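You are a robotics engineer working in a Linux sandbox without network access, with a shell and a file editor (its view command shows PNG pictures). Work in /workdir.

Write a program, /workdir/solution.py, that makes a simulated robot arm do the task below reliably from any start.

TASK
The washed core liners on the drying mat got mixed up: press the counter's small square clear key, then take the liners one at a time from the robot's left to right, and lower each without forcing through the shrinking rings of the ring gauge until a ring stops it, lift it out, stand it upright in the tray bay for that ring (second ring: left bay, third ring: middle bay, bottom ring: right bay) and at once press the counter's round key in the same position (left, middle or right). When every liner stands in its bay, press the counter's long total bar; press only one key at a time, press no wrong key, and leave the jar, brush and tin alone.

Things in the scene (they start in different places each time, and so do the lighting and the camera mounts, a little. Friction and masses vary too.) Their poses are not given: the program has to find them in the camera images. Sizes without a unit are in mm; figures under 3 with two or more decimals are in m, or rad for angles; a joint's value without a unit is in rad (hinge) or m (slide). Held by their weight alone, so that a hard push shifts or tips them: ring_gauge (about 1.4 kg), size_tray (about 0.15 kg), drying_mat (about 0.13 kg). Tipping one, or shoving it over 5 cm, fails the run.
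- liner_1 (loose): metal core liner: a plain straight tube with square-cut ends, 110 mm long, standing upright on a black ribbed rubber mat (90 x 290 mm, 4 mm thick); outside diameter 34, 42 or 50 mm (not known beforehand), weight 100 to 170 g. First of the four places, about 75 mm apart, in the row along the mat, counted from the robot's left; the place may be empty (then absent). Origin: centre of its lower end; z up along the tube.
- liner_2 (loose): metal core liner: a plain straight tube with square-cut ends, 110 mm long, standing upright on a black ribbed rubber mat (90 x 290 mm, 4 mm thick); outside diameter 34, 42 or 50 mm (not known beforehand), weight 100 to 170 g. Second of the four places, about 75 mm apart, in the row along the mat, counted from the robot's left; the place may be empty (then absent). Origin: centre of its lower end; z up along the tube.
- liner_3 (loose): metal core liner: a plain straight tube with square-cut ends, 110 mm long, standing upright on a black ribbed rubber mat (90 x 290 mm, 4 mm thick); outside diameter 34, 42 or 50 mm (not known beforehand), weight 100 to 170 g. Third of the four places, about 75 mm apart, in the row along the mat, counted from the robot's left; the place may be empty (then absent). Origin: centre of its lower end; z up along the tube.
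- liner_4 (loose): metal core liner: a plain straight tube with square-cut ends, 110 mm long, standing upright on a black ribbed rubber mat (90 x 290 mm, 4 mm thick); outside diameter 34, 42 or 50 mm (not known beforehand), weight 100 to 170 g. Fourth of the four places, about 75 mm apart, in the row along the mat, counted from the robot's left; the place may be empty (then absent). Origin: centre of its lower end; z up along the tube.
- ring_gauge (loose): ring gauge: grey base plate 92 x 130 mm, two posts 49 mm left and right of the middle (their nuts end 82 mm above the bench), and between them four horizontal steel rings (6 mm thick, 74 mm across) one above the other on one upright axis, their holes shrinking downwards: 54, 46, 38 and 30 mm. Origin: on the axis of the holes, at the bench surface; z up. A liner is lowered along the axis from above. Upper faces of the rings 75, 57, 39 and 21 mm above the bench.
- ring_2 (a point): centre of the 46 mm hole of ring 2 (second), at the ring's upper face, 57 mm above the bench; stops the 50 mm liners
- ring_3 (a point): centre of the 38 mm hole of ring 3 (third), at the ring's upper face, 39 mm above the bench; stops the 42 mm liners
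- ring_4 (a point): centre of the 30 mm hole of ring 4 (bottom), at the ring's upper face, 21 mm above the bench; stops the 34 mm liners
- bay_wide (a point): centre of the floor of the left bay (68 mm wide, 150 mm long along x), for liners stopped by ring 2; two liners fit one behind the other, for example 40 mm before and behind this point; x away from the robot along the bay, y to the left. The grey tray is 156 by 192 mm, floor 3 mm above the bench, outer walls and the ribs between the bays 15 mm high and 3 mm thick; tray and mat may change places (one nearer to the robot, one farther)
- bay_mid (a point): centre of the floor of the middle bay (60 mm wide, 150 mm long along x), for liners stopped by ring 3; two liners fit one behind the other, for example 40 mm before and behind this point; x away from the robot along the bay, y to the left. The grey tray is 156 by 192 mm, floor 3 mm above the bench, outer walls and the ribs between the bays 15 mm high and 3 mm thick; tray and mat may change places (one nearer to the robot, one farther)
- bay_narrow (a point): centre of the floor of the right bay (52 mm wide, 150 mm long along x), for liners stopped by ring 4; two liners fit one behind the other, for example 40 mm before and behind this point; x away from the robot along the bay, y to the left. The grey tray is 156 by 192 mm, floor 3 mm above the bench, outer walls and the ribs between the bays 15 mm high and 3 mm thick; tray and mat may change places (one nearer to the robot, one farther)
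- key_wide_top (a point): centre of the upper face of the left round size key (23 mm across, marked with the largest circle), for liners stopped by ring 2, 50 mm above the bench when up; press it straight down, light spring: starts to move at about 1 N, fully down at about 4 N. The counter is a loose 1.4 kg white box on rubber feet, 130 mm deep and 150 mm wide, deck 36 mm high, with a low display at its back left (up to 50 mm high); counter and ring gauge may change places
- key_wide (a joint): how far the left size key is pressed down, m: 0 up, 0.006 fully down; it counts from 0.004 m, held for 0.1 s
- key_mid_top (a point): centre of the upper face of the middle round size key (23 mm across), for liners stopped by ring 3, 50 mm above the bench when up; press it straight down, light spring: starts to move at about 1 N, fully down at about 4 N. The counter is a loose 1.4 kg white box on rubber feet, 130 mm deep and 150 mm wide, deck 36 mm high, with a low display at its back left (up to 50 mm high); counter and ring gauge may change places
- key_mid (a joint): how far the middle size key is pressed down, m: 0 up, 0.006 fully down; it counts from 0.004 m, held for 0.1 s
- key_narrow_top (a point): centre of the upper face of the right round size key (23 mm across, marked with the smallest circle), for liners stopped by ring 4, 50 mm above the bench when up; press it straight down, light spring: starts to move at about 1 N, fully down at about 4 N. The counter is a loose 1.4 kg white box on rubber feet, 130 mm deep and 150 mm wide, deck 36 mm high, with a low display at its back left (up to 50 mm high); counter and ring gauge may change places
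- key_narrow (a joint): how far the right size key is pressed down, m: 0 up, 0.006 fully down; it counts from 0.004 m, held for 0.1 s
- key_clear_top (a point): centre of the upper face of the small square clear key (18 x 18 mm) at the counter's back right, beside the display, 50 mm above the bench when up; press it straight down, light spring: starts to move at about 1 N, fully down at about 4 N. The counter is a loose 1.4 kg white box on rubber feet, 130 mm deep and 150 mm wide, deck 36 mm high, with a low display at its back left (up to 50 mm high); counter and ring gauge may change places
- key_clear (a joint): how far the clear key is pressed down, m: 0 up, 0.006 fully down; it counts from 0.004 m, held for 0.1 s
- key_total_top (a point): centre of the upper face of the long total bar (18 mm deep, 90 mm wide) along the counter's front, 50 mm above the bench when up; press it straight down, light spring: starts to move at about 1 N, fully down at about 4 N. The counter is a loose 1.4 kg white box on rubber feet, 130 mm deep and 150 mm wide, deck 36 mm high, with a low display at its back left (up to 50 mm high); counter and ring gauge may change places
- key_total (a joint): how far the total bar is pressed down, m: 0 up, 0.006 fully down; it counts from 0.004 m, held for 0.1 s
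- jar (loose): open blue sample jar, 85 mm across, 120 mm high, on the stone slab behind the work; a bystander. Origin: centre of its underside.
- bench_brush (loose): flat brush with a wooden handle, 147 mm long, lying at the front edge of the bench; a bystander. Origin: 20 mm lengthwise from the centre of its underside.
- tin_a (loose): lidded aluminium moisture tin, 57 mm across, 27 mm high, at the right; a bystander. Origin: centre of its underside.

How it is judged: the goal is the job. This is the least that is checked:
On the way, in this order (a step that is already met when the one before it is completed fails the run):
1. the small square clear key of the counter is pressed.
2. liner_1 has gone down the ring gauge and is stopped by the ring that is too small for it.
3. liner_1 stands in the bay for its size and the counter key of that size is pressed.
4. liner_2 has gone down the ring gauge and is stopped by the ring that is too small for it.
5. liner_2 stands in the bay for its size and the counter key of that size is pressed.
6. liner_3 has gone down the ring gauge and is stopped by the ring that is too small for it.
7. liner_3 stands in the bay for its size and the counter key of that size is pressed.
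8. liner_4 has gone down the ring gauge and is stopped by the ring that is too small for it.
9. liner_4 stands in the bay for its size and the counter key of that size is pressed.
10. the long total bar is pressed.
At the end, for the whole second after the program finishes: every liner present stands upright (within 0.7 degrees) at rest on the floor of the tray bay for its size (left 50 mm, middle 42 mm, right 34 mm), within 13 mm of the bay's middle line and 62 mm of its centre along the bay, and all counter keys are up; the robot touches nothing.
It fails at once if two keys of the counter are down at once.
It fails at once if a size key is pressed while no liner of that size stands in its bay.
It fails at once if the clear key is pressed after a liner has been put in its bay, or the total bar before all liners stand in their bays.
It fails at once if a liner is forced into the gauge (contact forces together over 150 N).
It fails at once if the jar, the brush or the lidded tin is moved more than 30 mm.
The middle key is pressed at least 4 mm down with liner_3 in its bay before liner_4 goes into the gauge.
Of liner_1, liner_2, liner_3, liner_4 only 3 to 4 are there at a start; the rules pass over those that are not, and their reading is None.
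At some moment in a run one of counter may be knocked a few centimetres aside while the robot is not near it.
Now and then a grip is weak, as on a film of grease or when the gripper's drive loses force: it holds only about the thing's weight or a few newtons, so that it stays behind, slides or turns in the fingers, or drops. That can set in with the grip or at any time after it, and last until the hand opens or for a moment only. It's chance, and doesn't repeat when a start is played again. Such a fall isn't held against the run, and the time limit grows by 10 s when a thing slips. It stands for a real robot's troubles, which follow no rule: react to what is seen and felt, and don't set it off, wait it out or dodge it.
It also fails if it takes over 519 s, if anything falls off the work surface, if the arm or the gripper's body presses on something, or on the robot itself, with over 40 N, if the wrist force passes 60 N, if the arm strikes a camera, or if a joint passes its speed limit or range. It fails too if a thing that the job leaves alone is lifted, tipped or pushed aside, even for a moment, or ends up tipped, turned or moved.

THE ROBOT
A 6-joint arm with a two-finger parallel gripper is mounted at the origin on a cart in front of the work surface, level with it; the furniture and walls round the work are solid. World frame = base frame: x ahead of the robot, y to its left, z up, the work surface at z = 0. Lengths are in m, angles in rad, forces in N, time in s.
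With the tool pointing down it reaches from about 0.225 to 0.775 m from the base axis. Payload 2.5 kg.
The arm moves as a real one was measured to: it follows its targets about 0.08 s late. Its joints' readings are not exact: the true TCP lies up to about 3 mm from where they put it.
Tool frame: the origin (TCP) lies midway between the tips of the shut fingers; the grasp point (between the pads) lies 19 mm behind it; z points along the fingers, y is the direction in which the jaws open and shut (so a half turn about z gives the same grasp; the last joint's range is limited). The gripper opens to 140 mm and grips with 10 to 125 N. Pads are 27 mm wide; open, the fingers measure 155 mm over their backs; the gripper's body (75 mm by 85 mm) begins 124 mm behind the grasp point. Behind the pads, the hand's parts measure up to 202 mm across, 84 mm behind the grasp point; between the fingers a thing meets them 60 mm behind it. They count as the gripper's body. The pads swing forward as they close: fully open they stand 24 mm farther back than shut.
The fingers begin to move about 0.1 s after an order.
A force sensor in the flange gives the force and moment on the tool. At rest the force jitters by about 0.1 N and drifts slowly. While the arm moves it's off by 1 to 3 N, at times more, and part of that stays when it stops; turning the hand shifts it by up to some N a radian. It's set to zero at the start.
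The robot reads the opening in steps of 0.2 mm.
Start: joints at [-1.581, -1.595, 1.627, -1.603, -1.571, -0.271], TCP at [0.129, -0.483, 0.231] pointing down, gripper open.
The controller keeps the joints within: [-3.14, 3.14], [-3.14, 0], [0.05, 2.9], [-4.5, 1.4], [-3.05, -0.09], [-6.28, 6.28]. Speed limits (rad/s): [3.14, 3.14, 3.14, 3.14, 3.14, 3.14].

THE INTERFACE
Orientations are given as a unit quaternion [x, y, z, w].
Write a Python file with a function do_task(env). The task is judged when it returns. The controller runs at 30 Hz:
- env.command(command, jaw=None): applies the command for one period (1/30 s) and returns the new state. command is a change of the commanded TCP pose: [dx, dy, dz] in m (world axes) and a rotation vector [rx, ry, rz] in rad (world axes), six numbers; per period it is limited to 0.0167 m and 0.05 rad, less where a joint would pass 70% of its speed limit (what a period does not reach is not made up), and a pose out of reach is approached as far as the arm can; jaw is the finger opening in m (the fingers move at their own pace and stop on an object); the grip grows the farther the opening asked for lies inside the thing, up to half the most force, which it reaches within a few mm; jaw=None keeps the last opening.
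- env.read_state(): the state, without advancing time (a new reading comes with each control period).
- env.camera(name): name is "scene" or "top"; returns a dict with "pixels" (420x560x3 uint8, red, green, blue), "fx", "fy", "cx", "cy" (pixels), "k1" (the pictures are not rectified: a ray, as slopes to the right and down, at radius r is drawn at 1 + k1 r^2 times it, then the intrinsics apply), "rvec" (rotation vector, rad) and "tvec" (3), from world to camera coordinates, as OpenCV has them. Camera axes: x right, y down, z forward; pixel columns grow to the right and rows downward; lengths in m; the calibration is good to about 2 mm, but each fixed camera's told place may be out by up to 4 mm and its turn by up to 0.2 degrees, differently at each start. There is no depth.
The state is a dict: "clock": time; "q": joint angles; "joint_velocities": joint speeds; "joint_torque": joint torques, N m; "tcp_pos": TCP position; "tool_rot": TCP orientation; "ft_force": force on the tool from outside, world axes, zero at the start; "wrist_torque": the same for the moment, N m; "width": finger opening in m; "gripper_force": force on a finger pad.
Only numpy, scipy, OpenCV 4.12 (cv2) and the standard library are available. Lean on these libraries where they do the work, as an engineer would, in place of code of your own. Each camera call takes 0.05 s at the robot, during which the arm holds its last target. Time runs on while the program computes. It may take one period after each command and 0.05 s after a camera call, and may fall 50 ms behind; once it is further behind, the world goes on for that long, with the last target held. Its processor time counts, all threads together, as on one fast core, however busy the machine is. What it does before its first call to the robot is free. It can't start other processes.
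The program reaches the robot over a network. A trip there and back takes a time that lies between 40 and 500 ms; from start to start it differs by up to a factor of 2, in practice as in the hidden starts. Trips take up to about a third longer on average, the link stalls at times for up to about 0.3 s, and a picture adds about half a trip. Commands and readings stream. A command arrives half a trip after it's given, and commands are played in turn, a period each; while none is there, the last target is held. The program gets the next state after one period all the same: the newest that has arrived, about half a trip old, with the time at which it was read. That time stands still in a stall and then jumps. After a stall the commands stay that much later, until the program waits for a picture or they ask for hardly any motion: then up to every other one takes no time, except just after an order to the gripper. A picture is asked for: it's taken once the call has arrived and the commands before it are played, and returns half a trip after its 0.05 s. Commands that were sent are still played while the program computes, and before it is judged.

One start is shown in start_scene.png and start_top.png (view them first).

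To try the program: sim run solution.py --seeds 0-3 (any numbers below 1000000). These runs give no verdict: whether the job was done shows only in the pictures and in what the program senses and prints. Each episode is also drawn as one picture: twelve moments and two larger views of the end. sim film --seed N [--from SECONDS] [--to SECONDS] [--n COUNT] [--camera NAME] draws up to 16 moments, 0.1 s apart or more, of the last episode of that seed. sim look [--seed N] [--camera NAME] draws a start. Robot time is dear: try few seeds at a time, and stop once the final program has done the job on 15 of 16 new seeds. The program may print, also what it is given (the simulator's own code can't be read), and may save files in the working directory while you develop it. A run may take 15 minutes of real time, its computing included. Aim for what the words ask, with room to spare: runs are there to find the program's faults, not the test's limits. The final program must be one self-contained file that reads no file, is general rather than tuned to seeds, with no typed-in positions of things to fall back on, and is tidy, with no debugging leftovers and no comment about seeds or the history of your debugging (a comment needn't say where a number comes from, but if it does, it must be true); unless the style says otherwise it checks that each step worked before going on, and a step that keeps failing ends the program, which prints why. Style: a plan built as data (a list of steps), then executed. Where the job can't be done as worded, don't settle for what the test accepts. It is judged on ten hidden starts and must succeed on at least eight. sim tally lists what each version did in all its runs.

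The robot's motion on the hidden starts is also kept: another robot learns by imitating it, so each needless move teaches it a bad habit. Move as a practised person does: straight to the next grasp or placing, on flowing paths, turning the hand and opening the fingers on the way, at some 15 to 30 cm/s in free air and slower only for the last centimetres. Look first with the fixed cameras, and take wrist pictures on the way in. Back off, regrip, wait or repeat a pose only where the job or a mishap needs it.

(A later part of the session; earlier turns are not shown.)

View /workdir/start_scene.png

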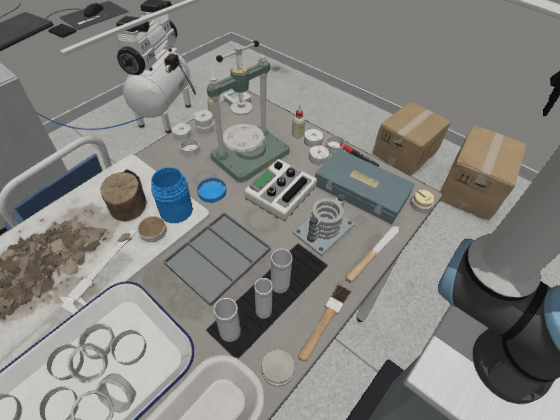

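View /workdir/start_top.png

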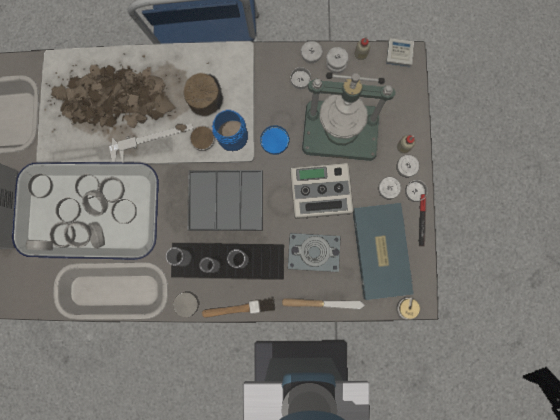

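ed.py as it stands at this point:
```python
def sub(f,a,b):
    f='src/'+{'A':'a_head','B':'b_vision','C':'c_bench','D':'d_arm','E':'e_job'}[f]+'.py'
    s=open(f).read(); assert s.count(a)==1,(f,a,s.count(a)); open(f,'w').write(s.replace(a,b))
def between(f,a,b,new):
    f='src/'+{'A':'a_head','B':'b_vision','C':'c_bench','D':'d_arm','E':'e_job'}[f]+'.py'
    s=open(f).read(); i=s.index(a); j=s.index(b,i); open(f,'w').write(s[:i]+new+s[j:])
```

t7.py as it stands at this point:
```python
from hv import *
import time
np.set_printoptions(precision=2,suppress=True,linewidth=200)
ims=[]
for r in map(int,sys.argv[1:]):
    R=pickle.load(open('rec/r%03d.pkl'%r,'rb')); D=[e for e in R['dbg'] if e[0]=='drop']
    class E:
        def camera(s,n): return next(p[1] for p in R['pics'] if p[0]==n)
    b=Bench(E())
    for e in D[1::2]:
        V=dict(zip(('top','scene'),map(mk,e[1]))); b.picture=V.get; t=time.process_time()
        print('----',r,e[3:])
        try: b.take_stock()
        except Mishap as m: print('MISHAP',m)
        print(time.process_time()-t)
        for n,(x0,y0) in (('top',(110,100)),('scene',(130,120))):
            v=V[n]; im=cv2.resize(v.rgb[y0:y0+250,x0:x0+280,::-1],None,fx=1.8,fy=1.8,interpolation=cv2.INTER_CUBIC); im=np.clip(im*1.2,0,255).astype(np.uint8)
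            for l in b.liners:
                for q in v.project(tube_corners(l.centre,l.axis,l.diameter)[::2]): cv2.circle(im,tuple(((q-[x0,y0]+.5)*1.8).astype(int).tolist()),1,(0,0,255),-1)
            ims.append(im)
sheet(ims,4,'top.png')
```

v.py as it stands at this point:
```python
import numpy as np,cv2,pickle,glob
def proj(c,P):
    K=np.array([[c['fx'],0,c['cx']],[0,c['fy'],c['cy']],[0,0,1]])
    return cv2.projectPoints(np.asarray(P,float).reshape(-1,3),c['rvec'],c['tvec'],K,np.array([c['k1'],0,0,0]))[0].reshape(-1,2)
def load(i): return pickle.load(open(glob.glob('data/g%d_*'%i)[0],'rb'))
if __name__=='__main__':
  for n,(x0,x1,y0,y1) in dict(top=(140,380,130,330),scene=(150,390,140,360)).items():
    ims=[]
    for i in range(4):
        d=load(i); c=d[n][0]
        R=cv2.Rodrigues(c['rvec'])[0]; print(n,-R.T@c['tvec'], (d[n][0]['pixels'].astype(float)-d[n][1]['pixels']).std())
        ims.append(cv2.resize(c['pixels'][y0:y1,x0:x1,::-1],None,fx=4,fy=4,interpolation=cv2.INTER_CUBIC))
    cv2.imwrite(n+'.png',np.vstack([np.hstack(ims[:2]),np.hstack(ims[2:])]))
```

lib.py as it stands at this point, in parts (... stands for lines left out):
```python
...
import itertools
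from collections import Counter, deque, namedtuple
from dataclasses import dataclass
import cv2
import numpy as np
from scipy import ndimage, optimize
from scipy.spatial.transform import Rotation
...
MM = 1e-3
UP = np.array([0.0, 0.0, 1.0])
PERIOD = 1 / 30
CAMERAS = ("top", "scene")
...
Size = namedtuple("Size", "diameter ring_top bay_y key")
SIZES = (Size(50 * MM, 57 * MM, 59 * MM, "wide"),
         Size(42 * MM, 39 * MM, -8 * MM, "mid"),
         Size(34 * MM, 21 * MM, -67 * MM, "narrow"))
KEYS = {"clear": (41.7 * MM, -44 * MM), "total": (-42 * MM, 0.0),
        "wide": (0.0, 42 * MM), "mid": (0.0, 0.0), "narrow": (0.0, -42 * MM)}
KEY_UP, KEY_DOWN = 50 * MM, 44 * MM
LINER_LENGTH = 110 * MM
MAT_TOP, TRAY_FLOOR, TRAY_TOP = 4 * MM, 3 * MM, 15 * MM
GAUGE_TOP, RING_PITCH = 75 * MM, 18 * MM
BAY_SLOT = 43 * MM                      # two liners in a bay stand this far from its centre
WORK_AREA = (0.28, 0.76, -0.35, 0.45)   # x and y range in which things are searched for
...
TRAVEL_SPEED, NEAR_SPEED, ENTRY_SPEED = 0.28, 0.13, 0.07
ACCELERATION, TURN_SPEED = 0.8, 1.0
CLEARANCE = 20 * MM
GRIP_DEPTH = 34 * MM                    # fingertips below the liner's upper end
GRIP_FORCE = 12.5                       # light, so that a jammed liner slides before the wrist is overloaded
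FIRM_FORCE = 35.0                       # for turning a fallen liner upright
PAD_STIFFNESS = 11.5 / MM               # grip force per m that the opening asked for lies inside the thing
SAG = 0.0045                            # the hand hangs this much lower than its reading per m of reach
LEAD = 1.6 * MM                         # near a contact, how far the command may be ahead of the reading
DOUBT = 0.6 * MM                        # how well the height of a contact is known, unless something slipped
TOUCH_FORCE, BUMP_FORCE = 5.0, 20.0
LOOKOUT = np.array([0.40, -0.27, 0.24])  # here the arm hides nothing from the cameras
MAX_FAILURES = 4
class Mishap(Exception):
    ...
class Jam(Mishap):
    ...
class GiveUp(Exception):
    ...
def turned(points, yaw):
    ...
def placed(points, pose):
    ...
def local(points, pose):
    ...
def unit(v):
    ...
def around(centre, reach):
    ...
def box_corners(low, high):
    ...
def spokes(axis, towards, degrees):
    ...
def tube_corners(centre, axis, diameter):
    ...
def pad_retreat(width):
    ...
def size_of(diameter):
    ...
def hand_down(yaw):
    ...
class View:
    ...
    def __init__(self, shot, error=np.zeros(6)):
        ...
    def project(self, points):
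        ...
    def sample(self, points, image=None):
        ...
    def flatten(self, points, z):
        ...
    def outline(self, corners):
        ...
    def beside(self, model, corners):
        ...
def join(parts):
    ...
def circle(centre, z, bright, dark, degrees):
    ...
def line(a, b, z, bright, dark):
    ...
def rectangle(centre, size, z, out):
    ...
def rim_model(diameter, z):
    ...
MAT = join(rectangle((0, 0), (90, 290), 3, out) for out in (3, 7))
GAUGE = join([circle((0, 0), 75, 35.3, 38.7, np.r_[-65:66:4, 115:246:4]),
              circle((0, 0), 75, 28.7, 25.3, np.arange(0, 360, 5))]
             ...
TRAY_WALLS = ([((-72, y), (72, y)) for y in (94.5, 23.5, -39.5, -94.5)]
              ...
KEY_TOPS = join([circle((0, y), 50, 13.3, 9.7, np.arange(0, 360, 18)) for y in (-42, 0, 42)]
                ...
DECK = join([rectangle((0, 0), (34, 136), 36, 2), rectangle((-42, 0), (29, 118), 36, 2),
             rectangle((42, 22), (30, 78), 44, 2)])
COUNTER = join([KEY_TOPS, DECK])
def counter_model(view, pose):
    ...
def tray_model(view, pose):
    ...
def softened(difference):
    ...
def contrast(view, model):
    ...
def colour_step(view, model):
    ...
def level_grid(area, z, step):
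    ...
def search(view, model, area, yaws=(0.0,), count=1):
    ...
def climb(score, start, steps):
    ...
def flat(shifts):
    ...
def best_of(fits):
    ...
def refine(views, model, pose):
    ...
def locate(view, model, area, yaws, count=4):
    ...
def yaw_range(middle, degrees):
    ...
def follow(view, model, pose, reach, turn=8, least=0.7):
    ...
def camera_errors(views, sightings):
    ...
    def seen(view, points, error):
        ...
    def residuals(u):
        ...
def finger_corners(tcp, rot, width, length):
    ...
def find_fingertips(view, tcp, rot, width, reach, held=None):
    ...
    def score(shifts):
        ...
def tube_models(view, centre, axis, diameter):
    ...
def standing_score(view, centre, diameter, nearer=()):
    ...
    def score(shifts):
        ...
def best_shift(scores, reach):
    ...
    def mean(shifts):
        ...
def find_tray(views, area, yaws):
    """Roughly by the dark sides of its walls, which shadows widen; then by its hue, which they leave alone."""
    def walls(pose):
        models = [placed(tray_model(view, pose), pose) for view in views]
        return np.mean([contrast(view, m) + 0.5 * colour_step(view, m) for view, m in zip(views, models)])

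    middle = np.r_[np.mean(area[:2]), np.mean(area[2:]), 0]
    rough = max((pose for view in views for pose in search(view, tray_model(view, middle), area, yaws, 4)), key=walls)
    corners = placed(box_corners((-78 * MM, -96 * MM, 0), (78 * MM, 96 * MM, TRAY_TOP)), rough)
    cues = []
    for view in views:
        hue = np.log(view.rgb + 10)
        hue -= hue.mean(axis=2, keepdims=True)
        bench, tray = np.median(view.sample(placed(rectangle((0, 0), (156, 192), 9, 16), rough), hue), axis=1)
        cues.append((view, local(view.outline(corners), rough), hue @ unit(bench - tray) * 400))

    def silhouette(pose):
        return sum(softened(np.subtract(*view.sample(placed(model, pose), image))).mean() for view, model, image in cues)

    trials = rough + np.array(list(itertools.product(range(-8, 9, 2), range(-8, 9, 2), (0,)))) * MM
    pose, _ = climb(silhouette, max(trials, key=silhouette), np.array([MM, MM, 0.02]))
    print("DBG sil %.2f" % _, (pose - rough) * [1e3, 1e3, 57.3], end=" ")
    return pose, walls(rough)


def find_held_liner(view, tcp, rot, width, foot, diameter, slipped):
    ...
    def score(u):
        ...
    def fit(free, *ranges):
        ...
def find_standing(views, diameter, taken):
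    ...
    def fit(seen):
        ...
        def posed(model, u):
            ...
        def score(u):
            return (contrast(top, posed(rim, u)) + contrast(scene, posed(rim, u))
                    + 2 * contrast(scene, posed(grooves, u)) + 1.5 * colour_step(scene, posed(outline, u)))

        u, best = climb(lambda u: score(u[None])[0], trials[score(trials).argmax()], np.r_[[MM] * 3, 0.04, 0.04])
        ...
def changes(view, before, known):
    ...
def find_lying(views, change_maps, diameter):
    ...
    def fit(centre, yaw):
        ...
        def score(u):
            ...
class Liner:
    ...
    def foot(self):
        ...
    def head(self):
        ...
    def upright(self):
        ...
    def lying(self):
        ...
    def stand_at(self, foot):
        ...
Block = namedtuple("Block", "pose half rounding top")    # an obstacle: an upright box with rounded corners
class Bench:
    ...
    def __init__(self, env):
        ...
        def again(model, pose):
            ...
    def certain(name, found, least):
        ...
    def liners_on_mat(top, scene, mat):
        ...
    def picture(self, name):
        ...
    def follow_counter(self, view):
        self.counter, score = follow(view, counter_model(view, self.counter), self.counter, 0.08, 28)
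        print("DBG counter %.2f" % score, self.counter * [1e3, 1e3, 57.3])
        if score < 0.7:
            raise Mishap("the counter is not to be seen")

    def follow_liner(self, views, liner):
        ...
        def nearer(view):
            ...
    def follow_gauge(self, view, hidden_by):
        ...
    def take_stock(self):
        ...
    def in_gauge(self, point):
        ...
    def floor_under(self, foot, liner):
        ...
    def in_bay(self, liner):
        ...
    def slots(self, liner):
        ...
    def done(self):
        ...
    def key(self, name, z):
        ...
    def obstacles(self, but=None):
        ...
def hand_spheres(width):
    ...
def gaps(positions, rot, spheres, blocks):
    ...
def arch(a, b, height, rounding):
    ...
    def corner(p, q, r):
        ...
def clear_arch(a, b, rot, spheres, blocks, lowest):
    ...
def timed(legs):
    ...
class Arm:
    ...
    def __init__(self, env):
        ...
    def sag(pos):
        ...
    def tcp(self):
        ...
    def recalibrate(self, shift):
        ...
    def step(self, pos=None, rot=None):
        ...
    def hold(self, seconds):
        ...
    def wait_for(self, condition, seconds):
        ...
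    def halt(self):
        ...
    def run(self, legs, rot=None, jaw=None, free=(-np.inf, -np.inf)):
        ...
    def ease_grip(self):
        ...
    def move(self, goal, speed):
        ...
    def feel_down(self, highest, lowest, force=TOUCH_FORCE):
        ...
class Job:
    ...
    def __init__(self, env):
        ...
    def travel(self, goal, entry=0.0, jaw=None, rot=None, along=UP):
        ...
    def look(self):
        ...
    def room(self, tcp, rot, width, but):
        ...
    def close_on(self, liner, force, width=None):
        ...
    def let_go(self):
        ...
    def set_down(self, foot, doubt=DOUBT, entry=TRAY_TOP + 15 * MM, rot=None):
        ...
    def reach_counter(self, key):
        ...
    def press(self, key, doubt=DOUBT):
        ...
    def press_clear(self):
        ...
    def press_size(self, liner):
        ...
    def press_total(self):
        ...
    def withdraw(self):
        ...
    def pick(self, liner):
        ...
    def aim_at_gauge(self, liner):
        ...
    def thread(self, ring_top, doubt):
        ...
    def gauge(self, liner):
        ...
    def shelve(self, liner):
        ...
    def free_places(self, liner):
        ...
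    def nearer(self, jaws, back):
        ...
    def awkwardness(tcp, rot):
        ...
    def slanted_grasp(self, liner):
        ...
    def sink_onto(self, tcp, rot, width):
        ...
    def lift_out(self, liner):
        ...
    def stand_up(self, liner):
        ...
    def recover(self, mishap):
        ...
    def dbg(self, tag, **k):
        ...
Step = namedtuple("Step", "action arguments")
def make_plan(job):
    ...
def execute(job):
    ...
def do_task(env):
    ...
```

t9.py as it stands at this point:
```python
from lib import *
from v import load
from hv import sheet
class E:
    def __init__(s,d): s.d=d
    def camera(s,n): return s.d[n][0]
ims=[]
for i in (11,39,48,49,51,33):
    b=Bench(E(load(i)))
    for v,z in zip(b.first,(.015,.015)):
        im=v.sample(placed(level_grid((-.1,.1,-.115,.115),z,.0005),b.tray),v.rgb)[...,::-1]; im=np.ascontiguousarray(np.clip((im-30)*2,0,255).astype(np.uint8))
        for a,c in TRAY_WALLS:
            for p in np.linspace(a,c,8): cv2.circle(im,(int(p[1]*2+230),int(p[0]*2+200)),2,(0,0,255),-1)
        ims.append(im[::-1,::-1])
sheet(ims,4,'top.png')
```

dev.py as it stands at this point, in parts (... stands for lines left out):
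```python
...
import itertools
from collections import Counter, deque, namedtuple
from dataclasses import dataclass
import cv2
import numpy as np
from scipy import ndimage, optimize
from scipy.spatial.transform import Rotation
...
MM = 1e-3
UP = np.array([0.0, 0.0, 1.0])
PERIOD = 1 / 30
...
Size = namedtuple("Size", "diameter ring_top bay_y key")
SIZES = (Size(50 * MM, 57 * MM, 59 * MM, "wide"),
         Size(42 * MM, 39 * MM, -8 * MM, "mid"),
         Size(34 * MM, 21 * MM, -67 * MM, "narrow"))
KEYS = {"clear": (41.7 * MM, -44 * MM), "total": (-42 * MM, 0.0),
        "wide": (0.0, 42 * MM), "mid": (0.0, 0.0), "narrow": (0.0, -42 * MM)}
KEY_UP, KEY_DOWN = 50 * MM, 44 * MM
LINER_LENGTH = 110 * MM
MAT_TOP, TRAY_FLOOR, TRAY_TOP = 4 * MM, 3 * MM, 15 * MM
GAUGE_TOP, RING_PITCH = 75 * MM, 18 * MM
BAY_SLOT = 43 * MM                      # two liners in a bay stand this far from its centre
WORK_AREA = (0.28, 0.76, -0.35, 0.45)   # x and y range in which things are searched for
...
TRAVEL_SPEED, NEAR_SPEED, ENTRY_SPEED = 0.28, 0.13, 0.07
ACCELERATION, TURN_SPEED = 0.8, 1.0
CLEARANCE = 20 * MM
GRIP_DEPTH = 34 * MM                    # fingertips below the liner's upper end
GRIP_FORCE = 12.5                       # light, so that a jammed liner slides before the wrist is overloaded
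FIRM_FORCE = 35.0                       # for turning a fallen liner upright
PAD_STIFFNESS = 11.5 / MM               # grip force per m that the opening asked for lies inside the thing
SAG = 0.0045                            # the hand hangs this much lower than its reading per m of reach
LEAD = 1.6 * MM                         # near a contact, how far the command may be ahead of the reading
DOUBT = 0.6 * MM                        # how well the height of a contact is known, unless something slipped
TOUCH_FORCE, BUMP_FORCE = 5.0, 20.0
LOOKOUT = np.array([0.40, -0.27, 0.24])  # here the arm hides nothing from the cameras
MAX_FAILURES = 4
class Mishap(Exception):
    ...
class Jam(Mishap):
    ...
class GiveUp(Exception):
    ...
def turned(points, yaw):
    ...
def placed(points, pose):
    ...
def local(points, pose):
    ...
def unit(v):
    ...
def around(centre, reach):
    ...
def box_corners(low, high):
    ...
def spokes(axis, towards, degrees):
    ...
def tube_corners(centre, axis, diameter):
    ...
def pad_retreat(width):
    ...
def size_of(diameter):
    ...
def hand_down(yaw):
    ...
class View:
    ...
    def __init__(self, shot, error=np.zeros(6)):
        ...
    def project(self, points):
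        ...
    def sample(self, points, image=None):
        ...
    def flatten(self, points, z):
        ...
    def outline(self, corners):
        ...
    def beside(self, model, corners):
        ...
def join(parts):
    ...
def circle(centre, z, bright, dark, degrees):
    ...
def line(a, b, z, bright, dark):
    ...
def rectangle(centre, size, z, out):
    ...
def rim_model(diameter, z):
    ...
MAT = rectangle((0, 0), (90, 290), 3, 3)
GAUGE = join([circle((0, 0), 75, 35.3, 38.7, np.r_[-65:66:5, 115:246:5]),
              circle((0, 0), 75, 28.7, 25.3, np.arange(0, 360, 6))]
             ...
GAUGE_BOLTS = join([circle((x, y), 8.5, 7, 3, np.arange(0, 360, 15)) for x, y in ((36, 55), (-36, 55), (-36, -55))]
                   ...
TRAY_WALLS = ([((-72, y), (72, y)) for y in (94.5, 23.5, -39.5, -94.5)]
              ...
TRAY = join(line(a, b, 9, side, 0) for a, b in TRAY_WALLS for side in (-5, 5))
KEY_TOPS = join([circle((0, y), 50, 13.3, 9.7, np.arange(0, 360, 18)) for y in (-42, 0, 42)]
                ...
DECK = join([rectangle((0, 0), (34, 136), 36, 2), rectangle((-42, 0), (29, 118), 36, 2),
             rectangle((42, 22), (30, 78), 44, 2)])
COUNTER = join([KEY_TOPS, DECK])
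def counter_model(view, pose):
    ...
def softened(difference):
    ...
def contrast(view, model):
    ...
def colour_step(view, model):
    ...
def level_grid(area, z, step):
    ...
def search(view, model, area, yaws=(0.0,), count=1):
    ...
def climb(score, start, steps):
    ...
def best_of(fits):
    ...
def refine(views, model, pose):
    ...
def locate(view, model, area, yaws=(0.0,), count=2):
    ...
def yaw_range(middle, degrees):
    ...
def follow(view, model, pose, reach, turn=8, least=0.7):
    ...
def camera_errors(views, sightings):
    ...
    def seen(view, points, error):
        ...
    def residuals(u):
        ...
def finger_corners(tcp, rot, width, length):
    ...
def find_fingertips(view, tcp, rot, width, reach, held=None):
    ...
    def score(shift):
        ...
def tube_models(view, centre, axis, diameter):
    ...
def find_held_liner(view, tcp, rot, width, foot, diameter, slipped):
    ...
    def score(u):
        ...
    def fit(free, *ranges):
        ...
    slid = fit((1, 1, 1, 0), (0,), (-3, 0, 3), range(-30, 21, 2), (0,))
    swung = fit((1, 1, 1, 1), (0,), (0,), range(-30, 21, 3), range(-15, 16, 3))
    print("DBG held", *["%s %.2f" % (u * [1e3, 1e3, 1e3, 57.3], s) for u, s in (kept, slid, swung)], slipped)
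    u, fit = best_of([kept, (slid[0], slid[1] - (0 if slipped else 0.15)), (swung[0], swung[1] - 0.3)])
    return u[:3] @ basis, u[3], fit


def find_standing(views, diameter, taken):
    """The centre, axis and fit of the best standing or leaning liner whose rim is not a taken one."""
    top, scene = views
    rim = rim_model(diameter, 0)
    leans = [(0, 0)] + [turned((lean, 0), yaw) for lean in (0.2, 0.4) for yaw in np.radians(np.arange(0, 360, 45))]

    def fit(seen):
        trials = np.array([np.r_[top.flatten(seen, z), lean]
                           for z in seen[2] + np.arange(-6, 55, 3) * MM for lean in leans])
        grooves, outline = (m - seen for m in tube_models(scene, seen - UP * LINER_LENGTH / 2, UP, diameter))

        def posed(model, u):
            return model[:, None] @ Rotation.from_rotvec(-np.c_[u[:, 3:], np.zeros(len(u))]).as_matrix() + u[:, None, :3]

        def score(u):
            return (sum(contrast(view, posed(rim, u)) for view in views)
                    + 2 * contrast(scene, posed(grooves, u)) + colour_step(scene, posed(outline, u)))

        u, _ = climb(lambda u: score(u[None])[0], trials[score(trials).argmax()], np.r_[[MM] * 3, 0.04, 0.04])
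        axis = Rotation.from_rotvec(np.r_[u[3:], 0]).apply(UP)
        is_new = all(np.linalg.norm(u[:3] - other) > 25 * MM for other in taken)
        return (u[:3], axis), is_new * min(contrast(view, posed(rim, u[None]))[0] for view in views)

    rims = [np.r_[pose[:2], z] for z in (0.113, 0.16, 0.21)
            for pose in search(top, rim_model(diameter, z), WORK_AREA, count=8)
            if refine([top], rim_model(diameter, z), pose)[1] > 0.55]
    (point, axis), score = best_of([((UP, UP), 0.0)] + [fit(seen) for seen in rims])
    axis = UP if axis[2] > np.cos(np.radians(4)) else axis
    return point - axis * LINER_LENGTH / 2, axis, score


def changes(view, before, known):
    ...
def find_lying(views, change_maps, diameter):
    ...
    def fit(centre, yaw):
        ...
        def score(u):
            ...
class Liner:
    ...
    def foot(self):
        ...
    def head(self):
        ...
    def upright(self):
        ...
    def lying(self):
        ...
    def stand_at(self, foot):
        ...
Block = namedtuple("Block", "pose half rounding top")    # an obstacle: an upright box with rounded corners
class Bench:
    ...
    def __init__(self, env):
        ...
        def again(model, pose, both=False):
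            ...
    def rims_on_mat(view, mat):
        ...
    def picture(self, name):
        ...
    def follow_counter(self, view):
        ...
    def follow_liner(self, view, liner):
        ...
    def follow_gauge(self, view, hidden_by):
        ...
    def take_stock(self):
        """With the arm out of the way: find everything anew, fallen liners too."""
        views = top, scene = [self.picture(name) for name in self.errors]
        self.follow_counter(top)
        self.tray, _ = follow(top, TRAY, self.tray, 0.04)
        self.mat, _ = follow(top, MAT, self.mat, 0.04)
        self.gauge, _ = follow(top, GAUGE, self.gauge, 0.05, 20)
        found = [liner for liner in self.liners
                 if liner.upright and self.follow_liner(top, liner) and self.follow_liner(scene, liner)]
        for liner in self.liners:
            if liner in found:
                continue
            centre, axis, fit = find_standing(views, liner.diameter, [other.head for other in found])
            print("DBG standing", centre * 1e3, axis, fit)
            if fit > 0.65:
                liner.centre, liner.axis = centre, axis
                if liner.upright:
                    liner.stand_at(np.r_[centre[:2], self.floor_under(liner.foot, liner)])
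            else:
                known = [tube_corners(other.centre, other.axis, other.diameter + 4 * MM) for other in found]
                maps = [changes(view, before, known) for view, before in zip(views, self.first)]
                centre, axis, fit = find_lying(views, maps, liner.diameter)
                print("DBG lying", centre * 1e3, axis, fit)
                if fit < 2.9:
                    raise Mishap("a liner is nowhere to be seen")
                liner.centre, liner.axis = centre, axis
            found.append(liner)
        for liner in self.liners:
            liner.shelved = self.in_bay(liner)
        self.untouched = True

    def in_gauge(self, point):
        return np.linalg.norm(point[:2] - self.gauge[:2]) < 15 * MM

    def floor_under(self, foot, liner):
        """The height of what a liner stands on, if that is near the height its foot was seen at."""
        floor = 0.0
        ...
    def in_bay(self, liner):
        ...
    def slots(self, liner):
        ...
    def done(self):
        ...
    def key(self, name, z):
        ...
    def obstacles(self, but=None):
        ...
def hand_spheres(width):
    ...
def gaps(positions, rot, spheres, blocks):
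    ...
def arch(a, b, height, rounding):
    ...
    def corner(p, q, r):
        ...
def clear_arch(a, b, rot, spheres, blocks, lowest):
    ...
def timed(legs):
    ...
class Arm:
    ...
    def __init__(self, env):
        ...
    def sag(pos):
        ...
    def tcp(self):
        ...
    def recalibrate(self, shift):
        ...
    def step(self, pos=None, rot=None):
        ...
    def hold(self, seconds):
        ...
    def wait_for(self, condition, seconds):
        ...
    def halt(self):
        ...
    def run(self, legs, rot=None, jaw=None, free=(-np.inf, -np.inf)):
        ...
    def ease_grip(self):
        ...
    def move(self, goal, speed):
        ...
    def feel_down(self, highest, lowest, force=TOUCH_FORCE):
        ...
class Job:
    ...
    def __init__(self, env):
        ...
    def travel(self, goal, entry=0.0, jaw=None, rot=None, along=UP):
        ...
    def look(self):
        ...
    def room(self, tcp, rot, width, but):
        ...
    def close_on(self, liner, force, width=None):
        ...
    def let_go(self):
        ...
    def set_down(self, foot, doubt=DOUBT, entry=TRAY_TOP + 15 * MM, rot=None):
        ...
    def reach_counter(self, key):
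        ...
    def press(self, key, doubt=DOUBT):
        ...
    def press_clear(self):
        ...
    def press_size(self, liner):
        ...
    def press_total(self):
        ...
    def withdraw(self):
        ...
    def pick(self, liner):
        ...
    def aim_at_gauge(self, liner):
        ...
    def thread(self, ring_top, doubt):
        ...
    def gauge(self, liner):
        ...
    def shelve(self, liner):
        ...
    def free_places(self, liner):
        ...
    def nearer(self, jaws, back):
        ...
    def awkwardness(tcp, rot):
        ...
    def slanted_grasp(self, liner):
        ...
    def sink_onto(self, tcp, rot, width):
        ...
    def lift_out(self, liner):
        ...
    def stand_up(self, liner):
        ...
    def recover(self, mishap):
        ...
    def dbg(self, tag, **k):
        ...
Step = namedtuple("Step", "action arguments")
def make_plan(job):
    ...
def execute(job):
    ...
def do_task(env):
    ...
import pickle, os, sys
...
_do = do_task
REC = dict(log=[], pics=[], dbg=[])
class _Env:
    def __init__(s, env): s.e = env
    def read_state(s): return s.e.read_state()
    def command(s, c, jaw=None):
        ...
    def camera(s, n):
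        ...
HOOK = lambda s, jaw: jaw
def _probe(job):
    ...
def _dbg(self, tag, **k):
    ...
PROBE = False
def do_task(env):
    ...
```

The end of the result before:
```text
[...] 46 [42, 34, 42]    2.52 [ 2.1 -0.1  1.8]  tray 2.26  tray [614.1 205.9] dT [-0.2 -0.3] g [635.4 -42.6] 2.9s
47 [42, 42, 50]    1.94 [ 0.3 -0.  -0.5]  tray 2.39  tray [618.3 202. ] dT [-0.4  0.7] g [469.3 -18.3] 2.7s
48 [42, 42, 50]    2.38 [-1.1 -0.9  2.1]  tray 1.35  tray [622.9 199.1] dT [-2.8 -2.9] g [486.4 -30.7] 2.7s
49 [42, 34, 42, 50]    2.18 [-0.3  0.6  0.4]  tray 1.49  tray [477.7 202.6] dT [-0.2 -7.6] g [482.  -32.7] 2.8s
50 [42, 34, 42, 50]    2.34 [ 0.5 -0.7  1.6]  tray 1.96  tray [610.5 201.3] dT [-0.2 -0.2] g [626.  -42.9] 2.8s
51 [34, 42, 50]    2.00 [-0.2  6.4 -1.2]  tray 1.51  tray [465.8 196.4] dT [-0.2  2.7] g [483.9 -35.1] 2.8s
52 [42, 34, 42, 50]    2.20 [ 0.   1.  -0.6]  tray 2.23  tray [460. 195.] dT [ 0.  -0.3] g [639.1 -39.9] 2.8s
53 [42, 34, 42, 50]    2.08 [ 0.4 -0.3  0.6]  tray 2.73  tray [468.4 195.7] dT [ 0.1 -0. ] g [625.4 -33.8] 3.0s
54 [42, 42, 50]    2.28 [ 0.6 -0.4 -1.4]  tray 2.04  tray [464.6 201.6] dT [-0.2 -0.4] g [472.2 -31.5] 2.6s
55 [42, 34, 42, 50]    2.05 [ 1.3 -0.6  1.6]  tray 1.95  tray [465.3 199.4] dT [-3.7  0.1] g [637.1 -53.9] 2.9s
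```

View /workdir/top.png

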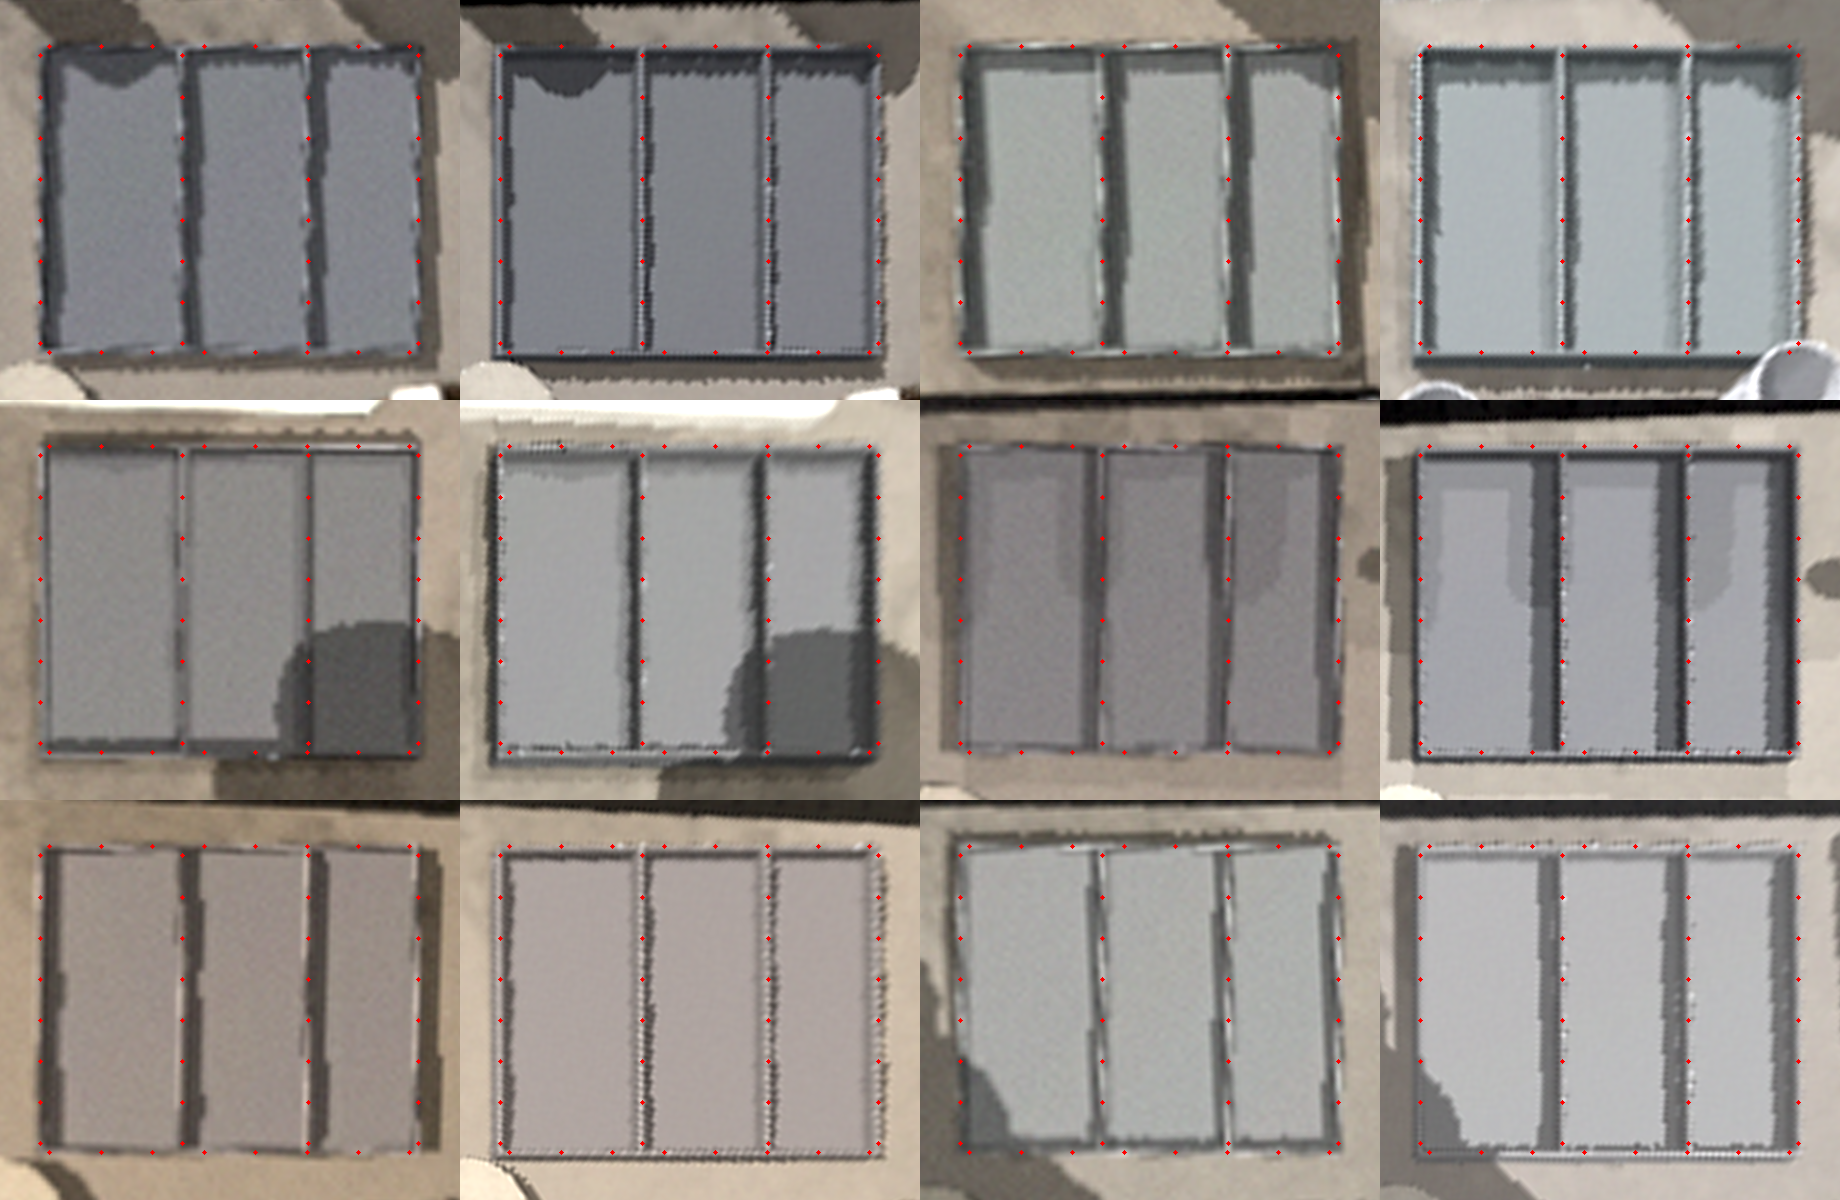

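```bash
cd /workdir; python3 - <<'E'
from ed import *
sub('B','range(-8, 9, 2), range(-8, 9, 2), (0,)','range(-14, 15, 2), range(-14, 15, 2), (0,)')
E
cat src/[a-e]_*.py > lib.py; python3 t7.py 6 7 8 | grep -v -e 'DBG counter' | sed 's/DBG mat.*tray [0-9.]*//'| grep -v 'liner [45]' | cut -c1-120; sed -i 's/(11,39,48,49,51,33)/(25,27)/' t9.py; python3 t9.py >/dev/null
python3 - <<'E'
import subprocess,re,cv2,numpy as np
from v import load
D={i:load(i)['top'][0]['pixels'].astype(float) for i in range(16,56)}
for s in list(range(106,116))+list(range(130,136)):
    o=subprocess.run(['sim','look','--seed',str(s),'--camera','top'],capture_output=True,text=True).stdout
    im=cv2.imread(re.search(r'/\S+png',o).group(0))[...,::-1].astype(float)
    print(s,min(D,key=lambda i:np.abs(D[i]-im).mean()),end='; ')
E
```

View /workdir/top.png

```text
DBG sil 2.43 [-0.    0.15 -0.07] DBG liner 0.70 [ 7.58 -9.06] 2
DBG liner 0.71 [-8.53 13.19] 2
DBG standing [627.53  91.03 169.09] [0. 0. 1.] 5.845124244689941
7.383614570000001
DBG sil 1.93 [ 0.03 -0.12  0.01] DBG liner 0.62 [ 5.64 -1.25] 2
DBG liner 0.65 [ 5.54 20.2 ] 2
DBG standing [620.41  12.13  78.69] [0.18 0.14 0.97] 3.019029140472412
6.079287256999999
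---- 7 (0.042, 1)
DBG sil 1.82 [ 0.06 -0.36  0.06] DBG liner 0.60 [  4.77 -10.01] 2
DBG liner 0.80 [ 23.16 -25.88] 2
DBG standing [617.11   5.54  82.72] [0.22 0.27 0.94] 3.196166515350342
DBG standing [587.5   65.38 178.58] [0.13 0.16 0.98] 2.763606548309326
DBG lying [462.85 320.82  31.83] [ 0.07  0.98 -0.16] 4.233135223388672
13.04944266
---- 7 (0.05, 2)
DBG sil 1.82 [ 0.11 -0.38  0.02] DBG liner 0.95 [ 2.26 -0.59] 2
DBG liner 1.47 [-25.74 -21.17] 2
DBG standing [617.28   5.67  82.46] [0.22 0.27 0.94] 3.1908164024353027
DBG standing [597.16 -47.89 149.71] [ 0.2  -0.34  0.92] 2.7188987731933594
DBG lying [464.81 320.67  30.44] [ 0.08  0.98 -0.17] 4.262726783752441
DBG standing [576.47 415.92 114.44] [-0.08  0.14  0.99] 2.7758703231811523
DBG lying [ 350.55 -120.65   32.24] [ 0.92  0.39 -0.02] 3.53070330619812
18.607219566000005
DBG sil 1.63 [ 0.18 -0.51  0.16] DBG liner 0.57 [-5.76 -3.09] 2
DBG liner 0.94 [ 18.51 -21.54] 2
DBG standing [475.17  10.8  115.69] [ 0.01 -0.41  0.91] 3.032858371734619
5.843450554
---- 8 (0.042, 1)
DBG sil 1.66 [ 1.77 -0.13 -0.29] DBG liner 0.53 [-4.99  4.56] 2
DBG liner 1.00 [ 11.88 -16.81] 2
DBG standing [762.31 277.61 172.88] [-0.23  0.08  0.97] 3.1303062438964844
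DBG standing [458.93  89.03 176.77] [ 0.   -0.2   0.98] 3.5197598934173584
10.071462157
---- 8 (0.05, 2)
DBG sil 1.66 [ 1.94  0.07 -0.01] DBG liner 1.08 [ 4.32 -4.25] 2
DBG liner 1.58 [-12.42 -11.57] 2
DBG standing [595.64  -1.57  89.58] [-0.41 -0.01  0.91] 3.5198442935943604
DBG standing [594.76   5.27 153.5 ] [0.2  0.13 0.97] 3.3573174476623535
DBG standing [496.38 -18.4  111.48] [0.31 0.04 0.95] 5.413495063781738
13.315524117999999
106 23; 107 21; 108 24; 109 26; 110 25; 111 27; 112 28; 113 30; 114 29; 115 31; 130 47; 131 46; 132 48; 133 49; 134 50; 135 51;
```

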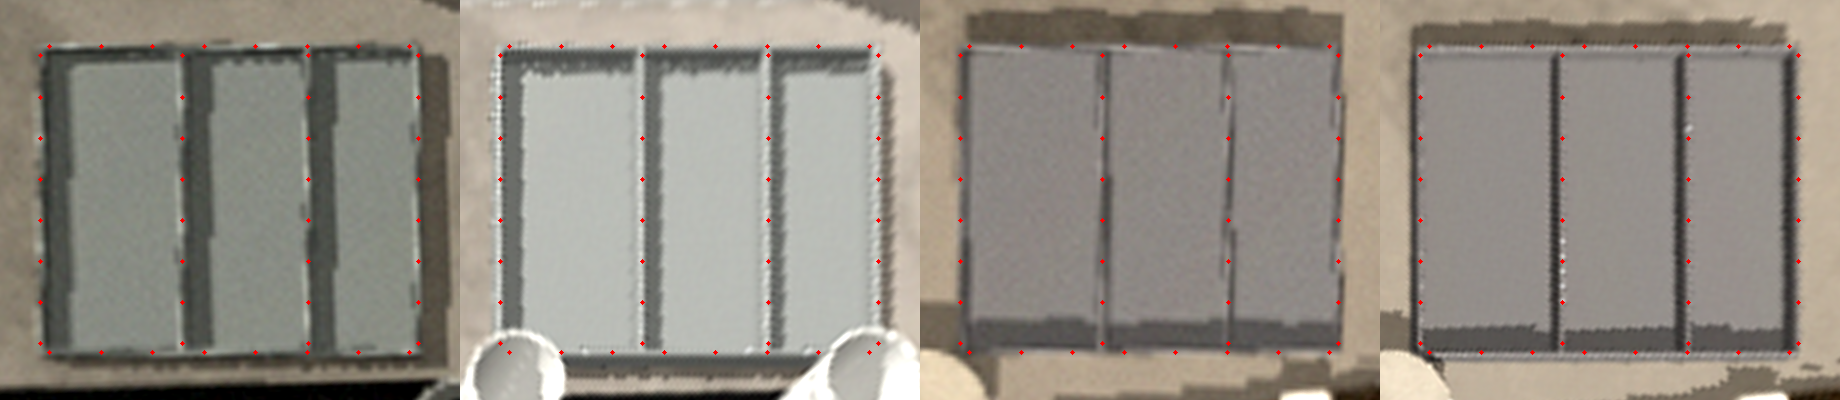

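```bash
cd /workdir; python3 - <<'E'
from ed import *
sub('B','def find_standing(views, diameter, taken):','def find_standing(views, change_maps, diameter, taken):')
sub('B','''    leans = [''','''    core = np.outer(np.linspace(-100, -10, 19) * MM, UP)[None]
    leans = [''')
sub('B','+ 1.5 * colour_step(scene, posed(outline, u)))','+ 1.5 * colour_step(scene, posed(outline, u))\n                    + scene.sample(posed(core, u)[0], change_maps[1]).mean(-1)\n                    + top.sample(posed(rim, u)[0], change_maps[0]).mean(-1))')
between('C','        for liner in self.liners:\n            if liner in found','        for liner in self.liners:\n            liner.shelved','''        for liner in self.liners:
            if liner not in found:
                self.seek(views, liner, found)
                found.append(liner)
''')
sub('C','''    def in_gauge(''','''    def seek(self, views, liner, found):
        """Find a liner that is not where it was: standing, leaning or lying."""
        known = [tube_corners(other.centre, other.axis, other.diameter + 4 * MM) for other in found]
        maps = [changes(view, before, known) for view, before in zip(views, self.first)]
        *pose, fit = find_standing(views, maps, liner.diameter, [other.head for other in found])
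        print("DBG standing", pose[0] * 1e3, pose[1], fit)
        options = [(pose, fit - 4.3)]
        if fit < 6:
            *pose, fit = find_lying(views, maps, liner.diameter)
            print("DBG lying", pose[0] * 1e3, pose[1], fit)
            options.append((pose, 2 * (fit - 2.9)))
        pose, margin = best_of(options)
        if margin < 0:
            raise Mishap("a liner is nowhere to be seen")
        liner.centre, liner.axis = pose
        if liner.upright:
            liner.stand_at(np.r_[liner.centre[:2], self.floor_under(liner.foot, liner)])

    def in_gauge(''')
E
cat src/[a-e]_*.py > lib.py; python3 t7.py 6 7 8 | grep -e standing -e lying -e MISHAP
cat lib.py src/z_dev.py > dev.py; for s in 110-111 132-133 20-20; do sim run dev.py --seeds $s; done > out.txt; cat > summ.py <<'E'
import re,sys
for blk in re.split(r'(?m)^(?=seed \d+:)',open(sys.argv[1]).read()):
    if not blk.strip(): continue
    L=blk.splitlines(); print(L[0],re.search(r"wrist_N': [\d.]+",blk).group(0))
    def mn(p): v=[float(x) for x in re.findall(p,blk)]; return min(v) if v else None
    print('   min: liner',mn(r'DBG liner ([\d.]+)'),'gauge',mn(r'DBG gauge ([\d.]+) \['),'counter',mn(r'DBG counter ([\d.]+) \['),'tips',mn(r'DBG tips \[.*?\] (\d\.\d\d)'),'calib',mn(r'DBG calib \[.*?\] \S+ (\d\.\d\d)'),'held',mn(r'DBG held \[.*?\] ([\d.]+)'),'knocks',len(set(re.findall(r'DBG counter [\d.]+ (\[.*\])',blk)))-1,len(set(re.findall(r'DBG gauge [\d.]+ (\[.*\])',blk)))-1)
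    for l in L[3:]:
        if ('DBG' not in l and 'drawn' not in l and not l.endswith(' run')) or re.search(r'True|standing|lying|slant|upright|tight.*\d$',l): print('  ',l.strip()[:170])
E
python3 summ.py out.txt
```

```text
DBG standing [627.63  90.96 168.95] [0. 0. 1.] 7.227273941040039
DBG standing [620.36  12.17  78.87] [0.18 0.14 0.97] 3.0250256061553955
DBG lying [556.22 -16.7   22.21] [ 0.09  1.   -0.  ] 4.189195156097412
DBG standing [617.86   4.48  81.01] [0.22 0.28 0.93] 3.1245968341827393
DBG lying [462.85 320.82  31.83] [ 0.07  0.98 -0.16] 4.233135223388672
DBG standing [617.86   4.48  81.01] [0.22 0.28 0.93] 3.1245968341827393
DBG lying [556.25 -16.69  22.18] [0.09 1.   0.  ] 4.188776016235352
DBG standing [639.87  34.03 120.52] [ 0.42 -0.31  0.86] 2.930324077606201
DBG lying [464.81 320.67  30.44] [ 0.08  0.98 -0.17] 4.262726783752441
DBG standing [639.87  34.03 120.52] [ 0.42 -0.31  0.86] 2.930324077606201
DBG lying [556.23 -16.65  22.13] [0.09 1.   0.  ] 4.200317859649658
DBG standing [576.44 416.01 114.56] [-0.08  0.14  0.99] 2.775134563446045
DBG lying [ 350.55 -120.65   32.24] [ 0.92  0.39 -0.02] 3.53070330619812
DBG standing [761.24 277.84 174.21] [-0.23  0.06  0.97] 3.070007562637329
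DBG lying [581.33 252.54  27.68] [ 0.88  0.46 -0.13] 4.3193583488464355
DBG standing [474.79  10.48 115.55] [ 0.02 -0.41  0.91] 3.0992846488952637
DBG lying [582.25 256.14  27.17] [ 0.88  0.45 -0.13] 4.137290954589844
DBG standing [ 333.4  -223.1   100.84] [ 0.15 -0.15  0.98] 3.9541680812835693
DBG lying [646.11  73.53  21.29] [-0.92  0.4  -0.01] 4.040698051452637
DBG standing [595.64  -1.57  89.58] [-0.41 -0.01  0.91] 3.520616292953491
DBG lying [582.16 255.83  27.56] [ 0.89  0.45 -0.13] 4.283720016479492
DBG standing [ 333.39 -223.35  100.7 ] [ 0.15 -0.15  0.98] 4.00350284576416
DBG lying [646.04  73.48  21.34] [-0.92  0.4  -0.01] 4.059183597564697
DBG standing [496.28 -18.39 111.56] [0.31 0.04 0.95] 7.068331241607666
seed 110: ran (55.68 s, 0.62 s of it while the program computed) wrist_N': 21.02
   min: liner 4.02 gauge 1.28 counter 1.56 tips 2.52 calib 2.59 held 3.22 knocks 1 0
   Done. Liners from left to right: mid, mid, wide
   rec/r018.pkl
seed 111: ran (67.59 s, 0.75 s of it while the program computed) wrist_N': 14.51
   min: liner 3.03 gauge 0.97 counter 1.6 tips 2.52 calib 2.32 held 2.45 knocks 1 0
   27.9 s, gauge: the liner has turned in the fingers
   Done. Liners from left to right: mid, narrow, mid
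   rec/r019.pkl
seed 132: ran (57.75 s, 0.6 s of it while the program computed) wrist_N': 15.4
   min: liner 4.14 gauge 1.11 counter 1.65 tips 2.55 calib 2.19 held 2.45 knocks 0 0
   Done. Liners from left to right: mid, mid, wide
   rec/r020.pkl
seed 133: ran (85.38 s, 0.57 s of it while the program computed) wrist_N': 17.11
   min: liner 3.19 gauge 1.24 counter 1.75 tips 2.55 calib 2.1 held 2.5 knocks 0 0
   12.2 s, gauge: the liner has left the fingers
   Done. Liners from left to right: mid, narrow, mid, wide
   rec/r021.pkl
seed 20: ran (71.72 s, 0.61 s of it while the program computed) wrist_N': 21.71
   min: liner 3.01 gauge 1.17 counter 1.6 tips 2.48 calib 2.05 held 2.6 knocks 0 0
   Done. Liners from left to right: mid, narrow, mid, wide
   rec/r022.pkl
```

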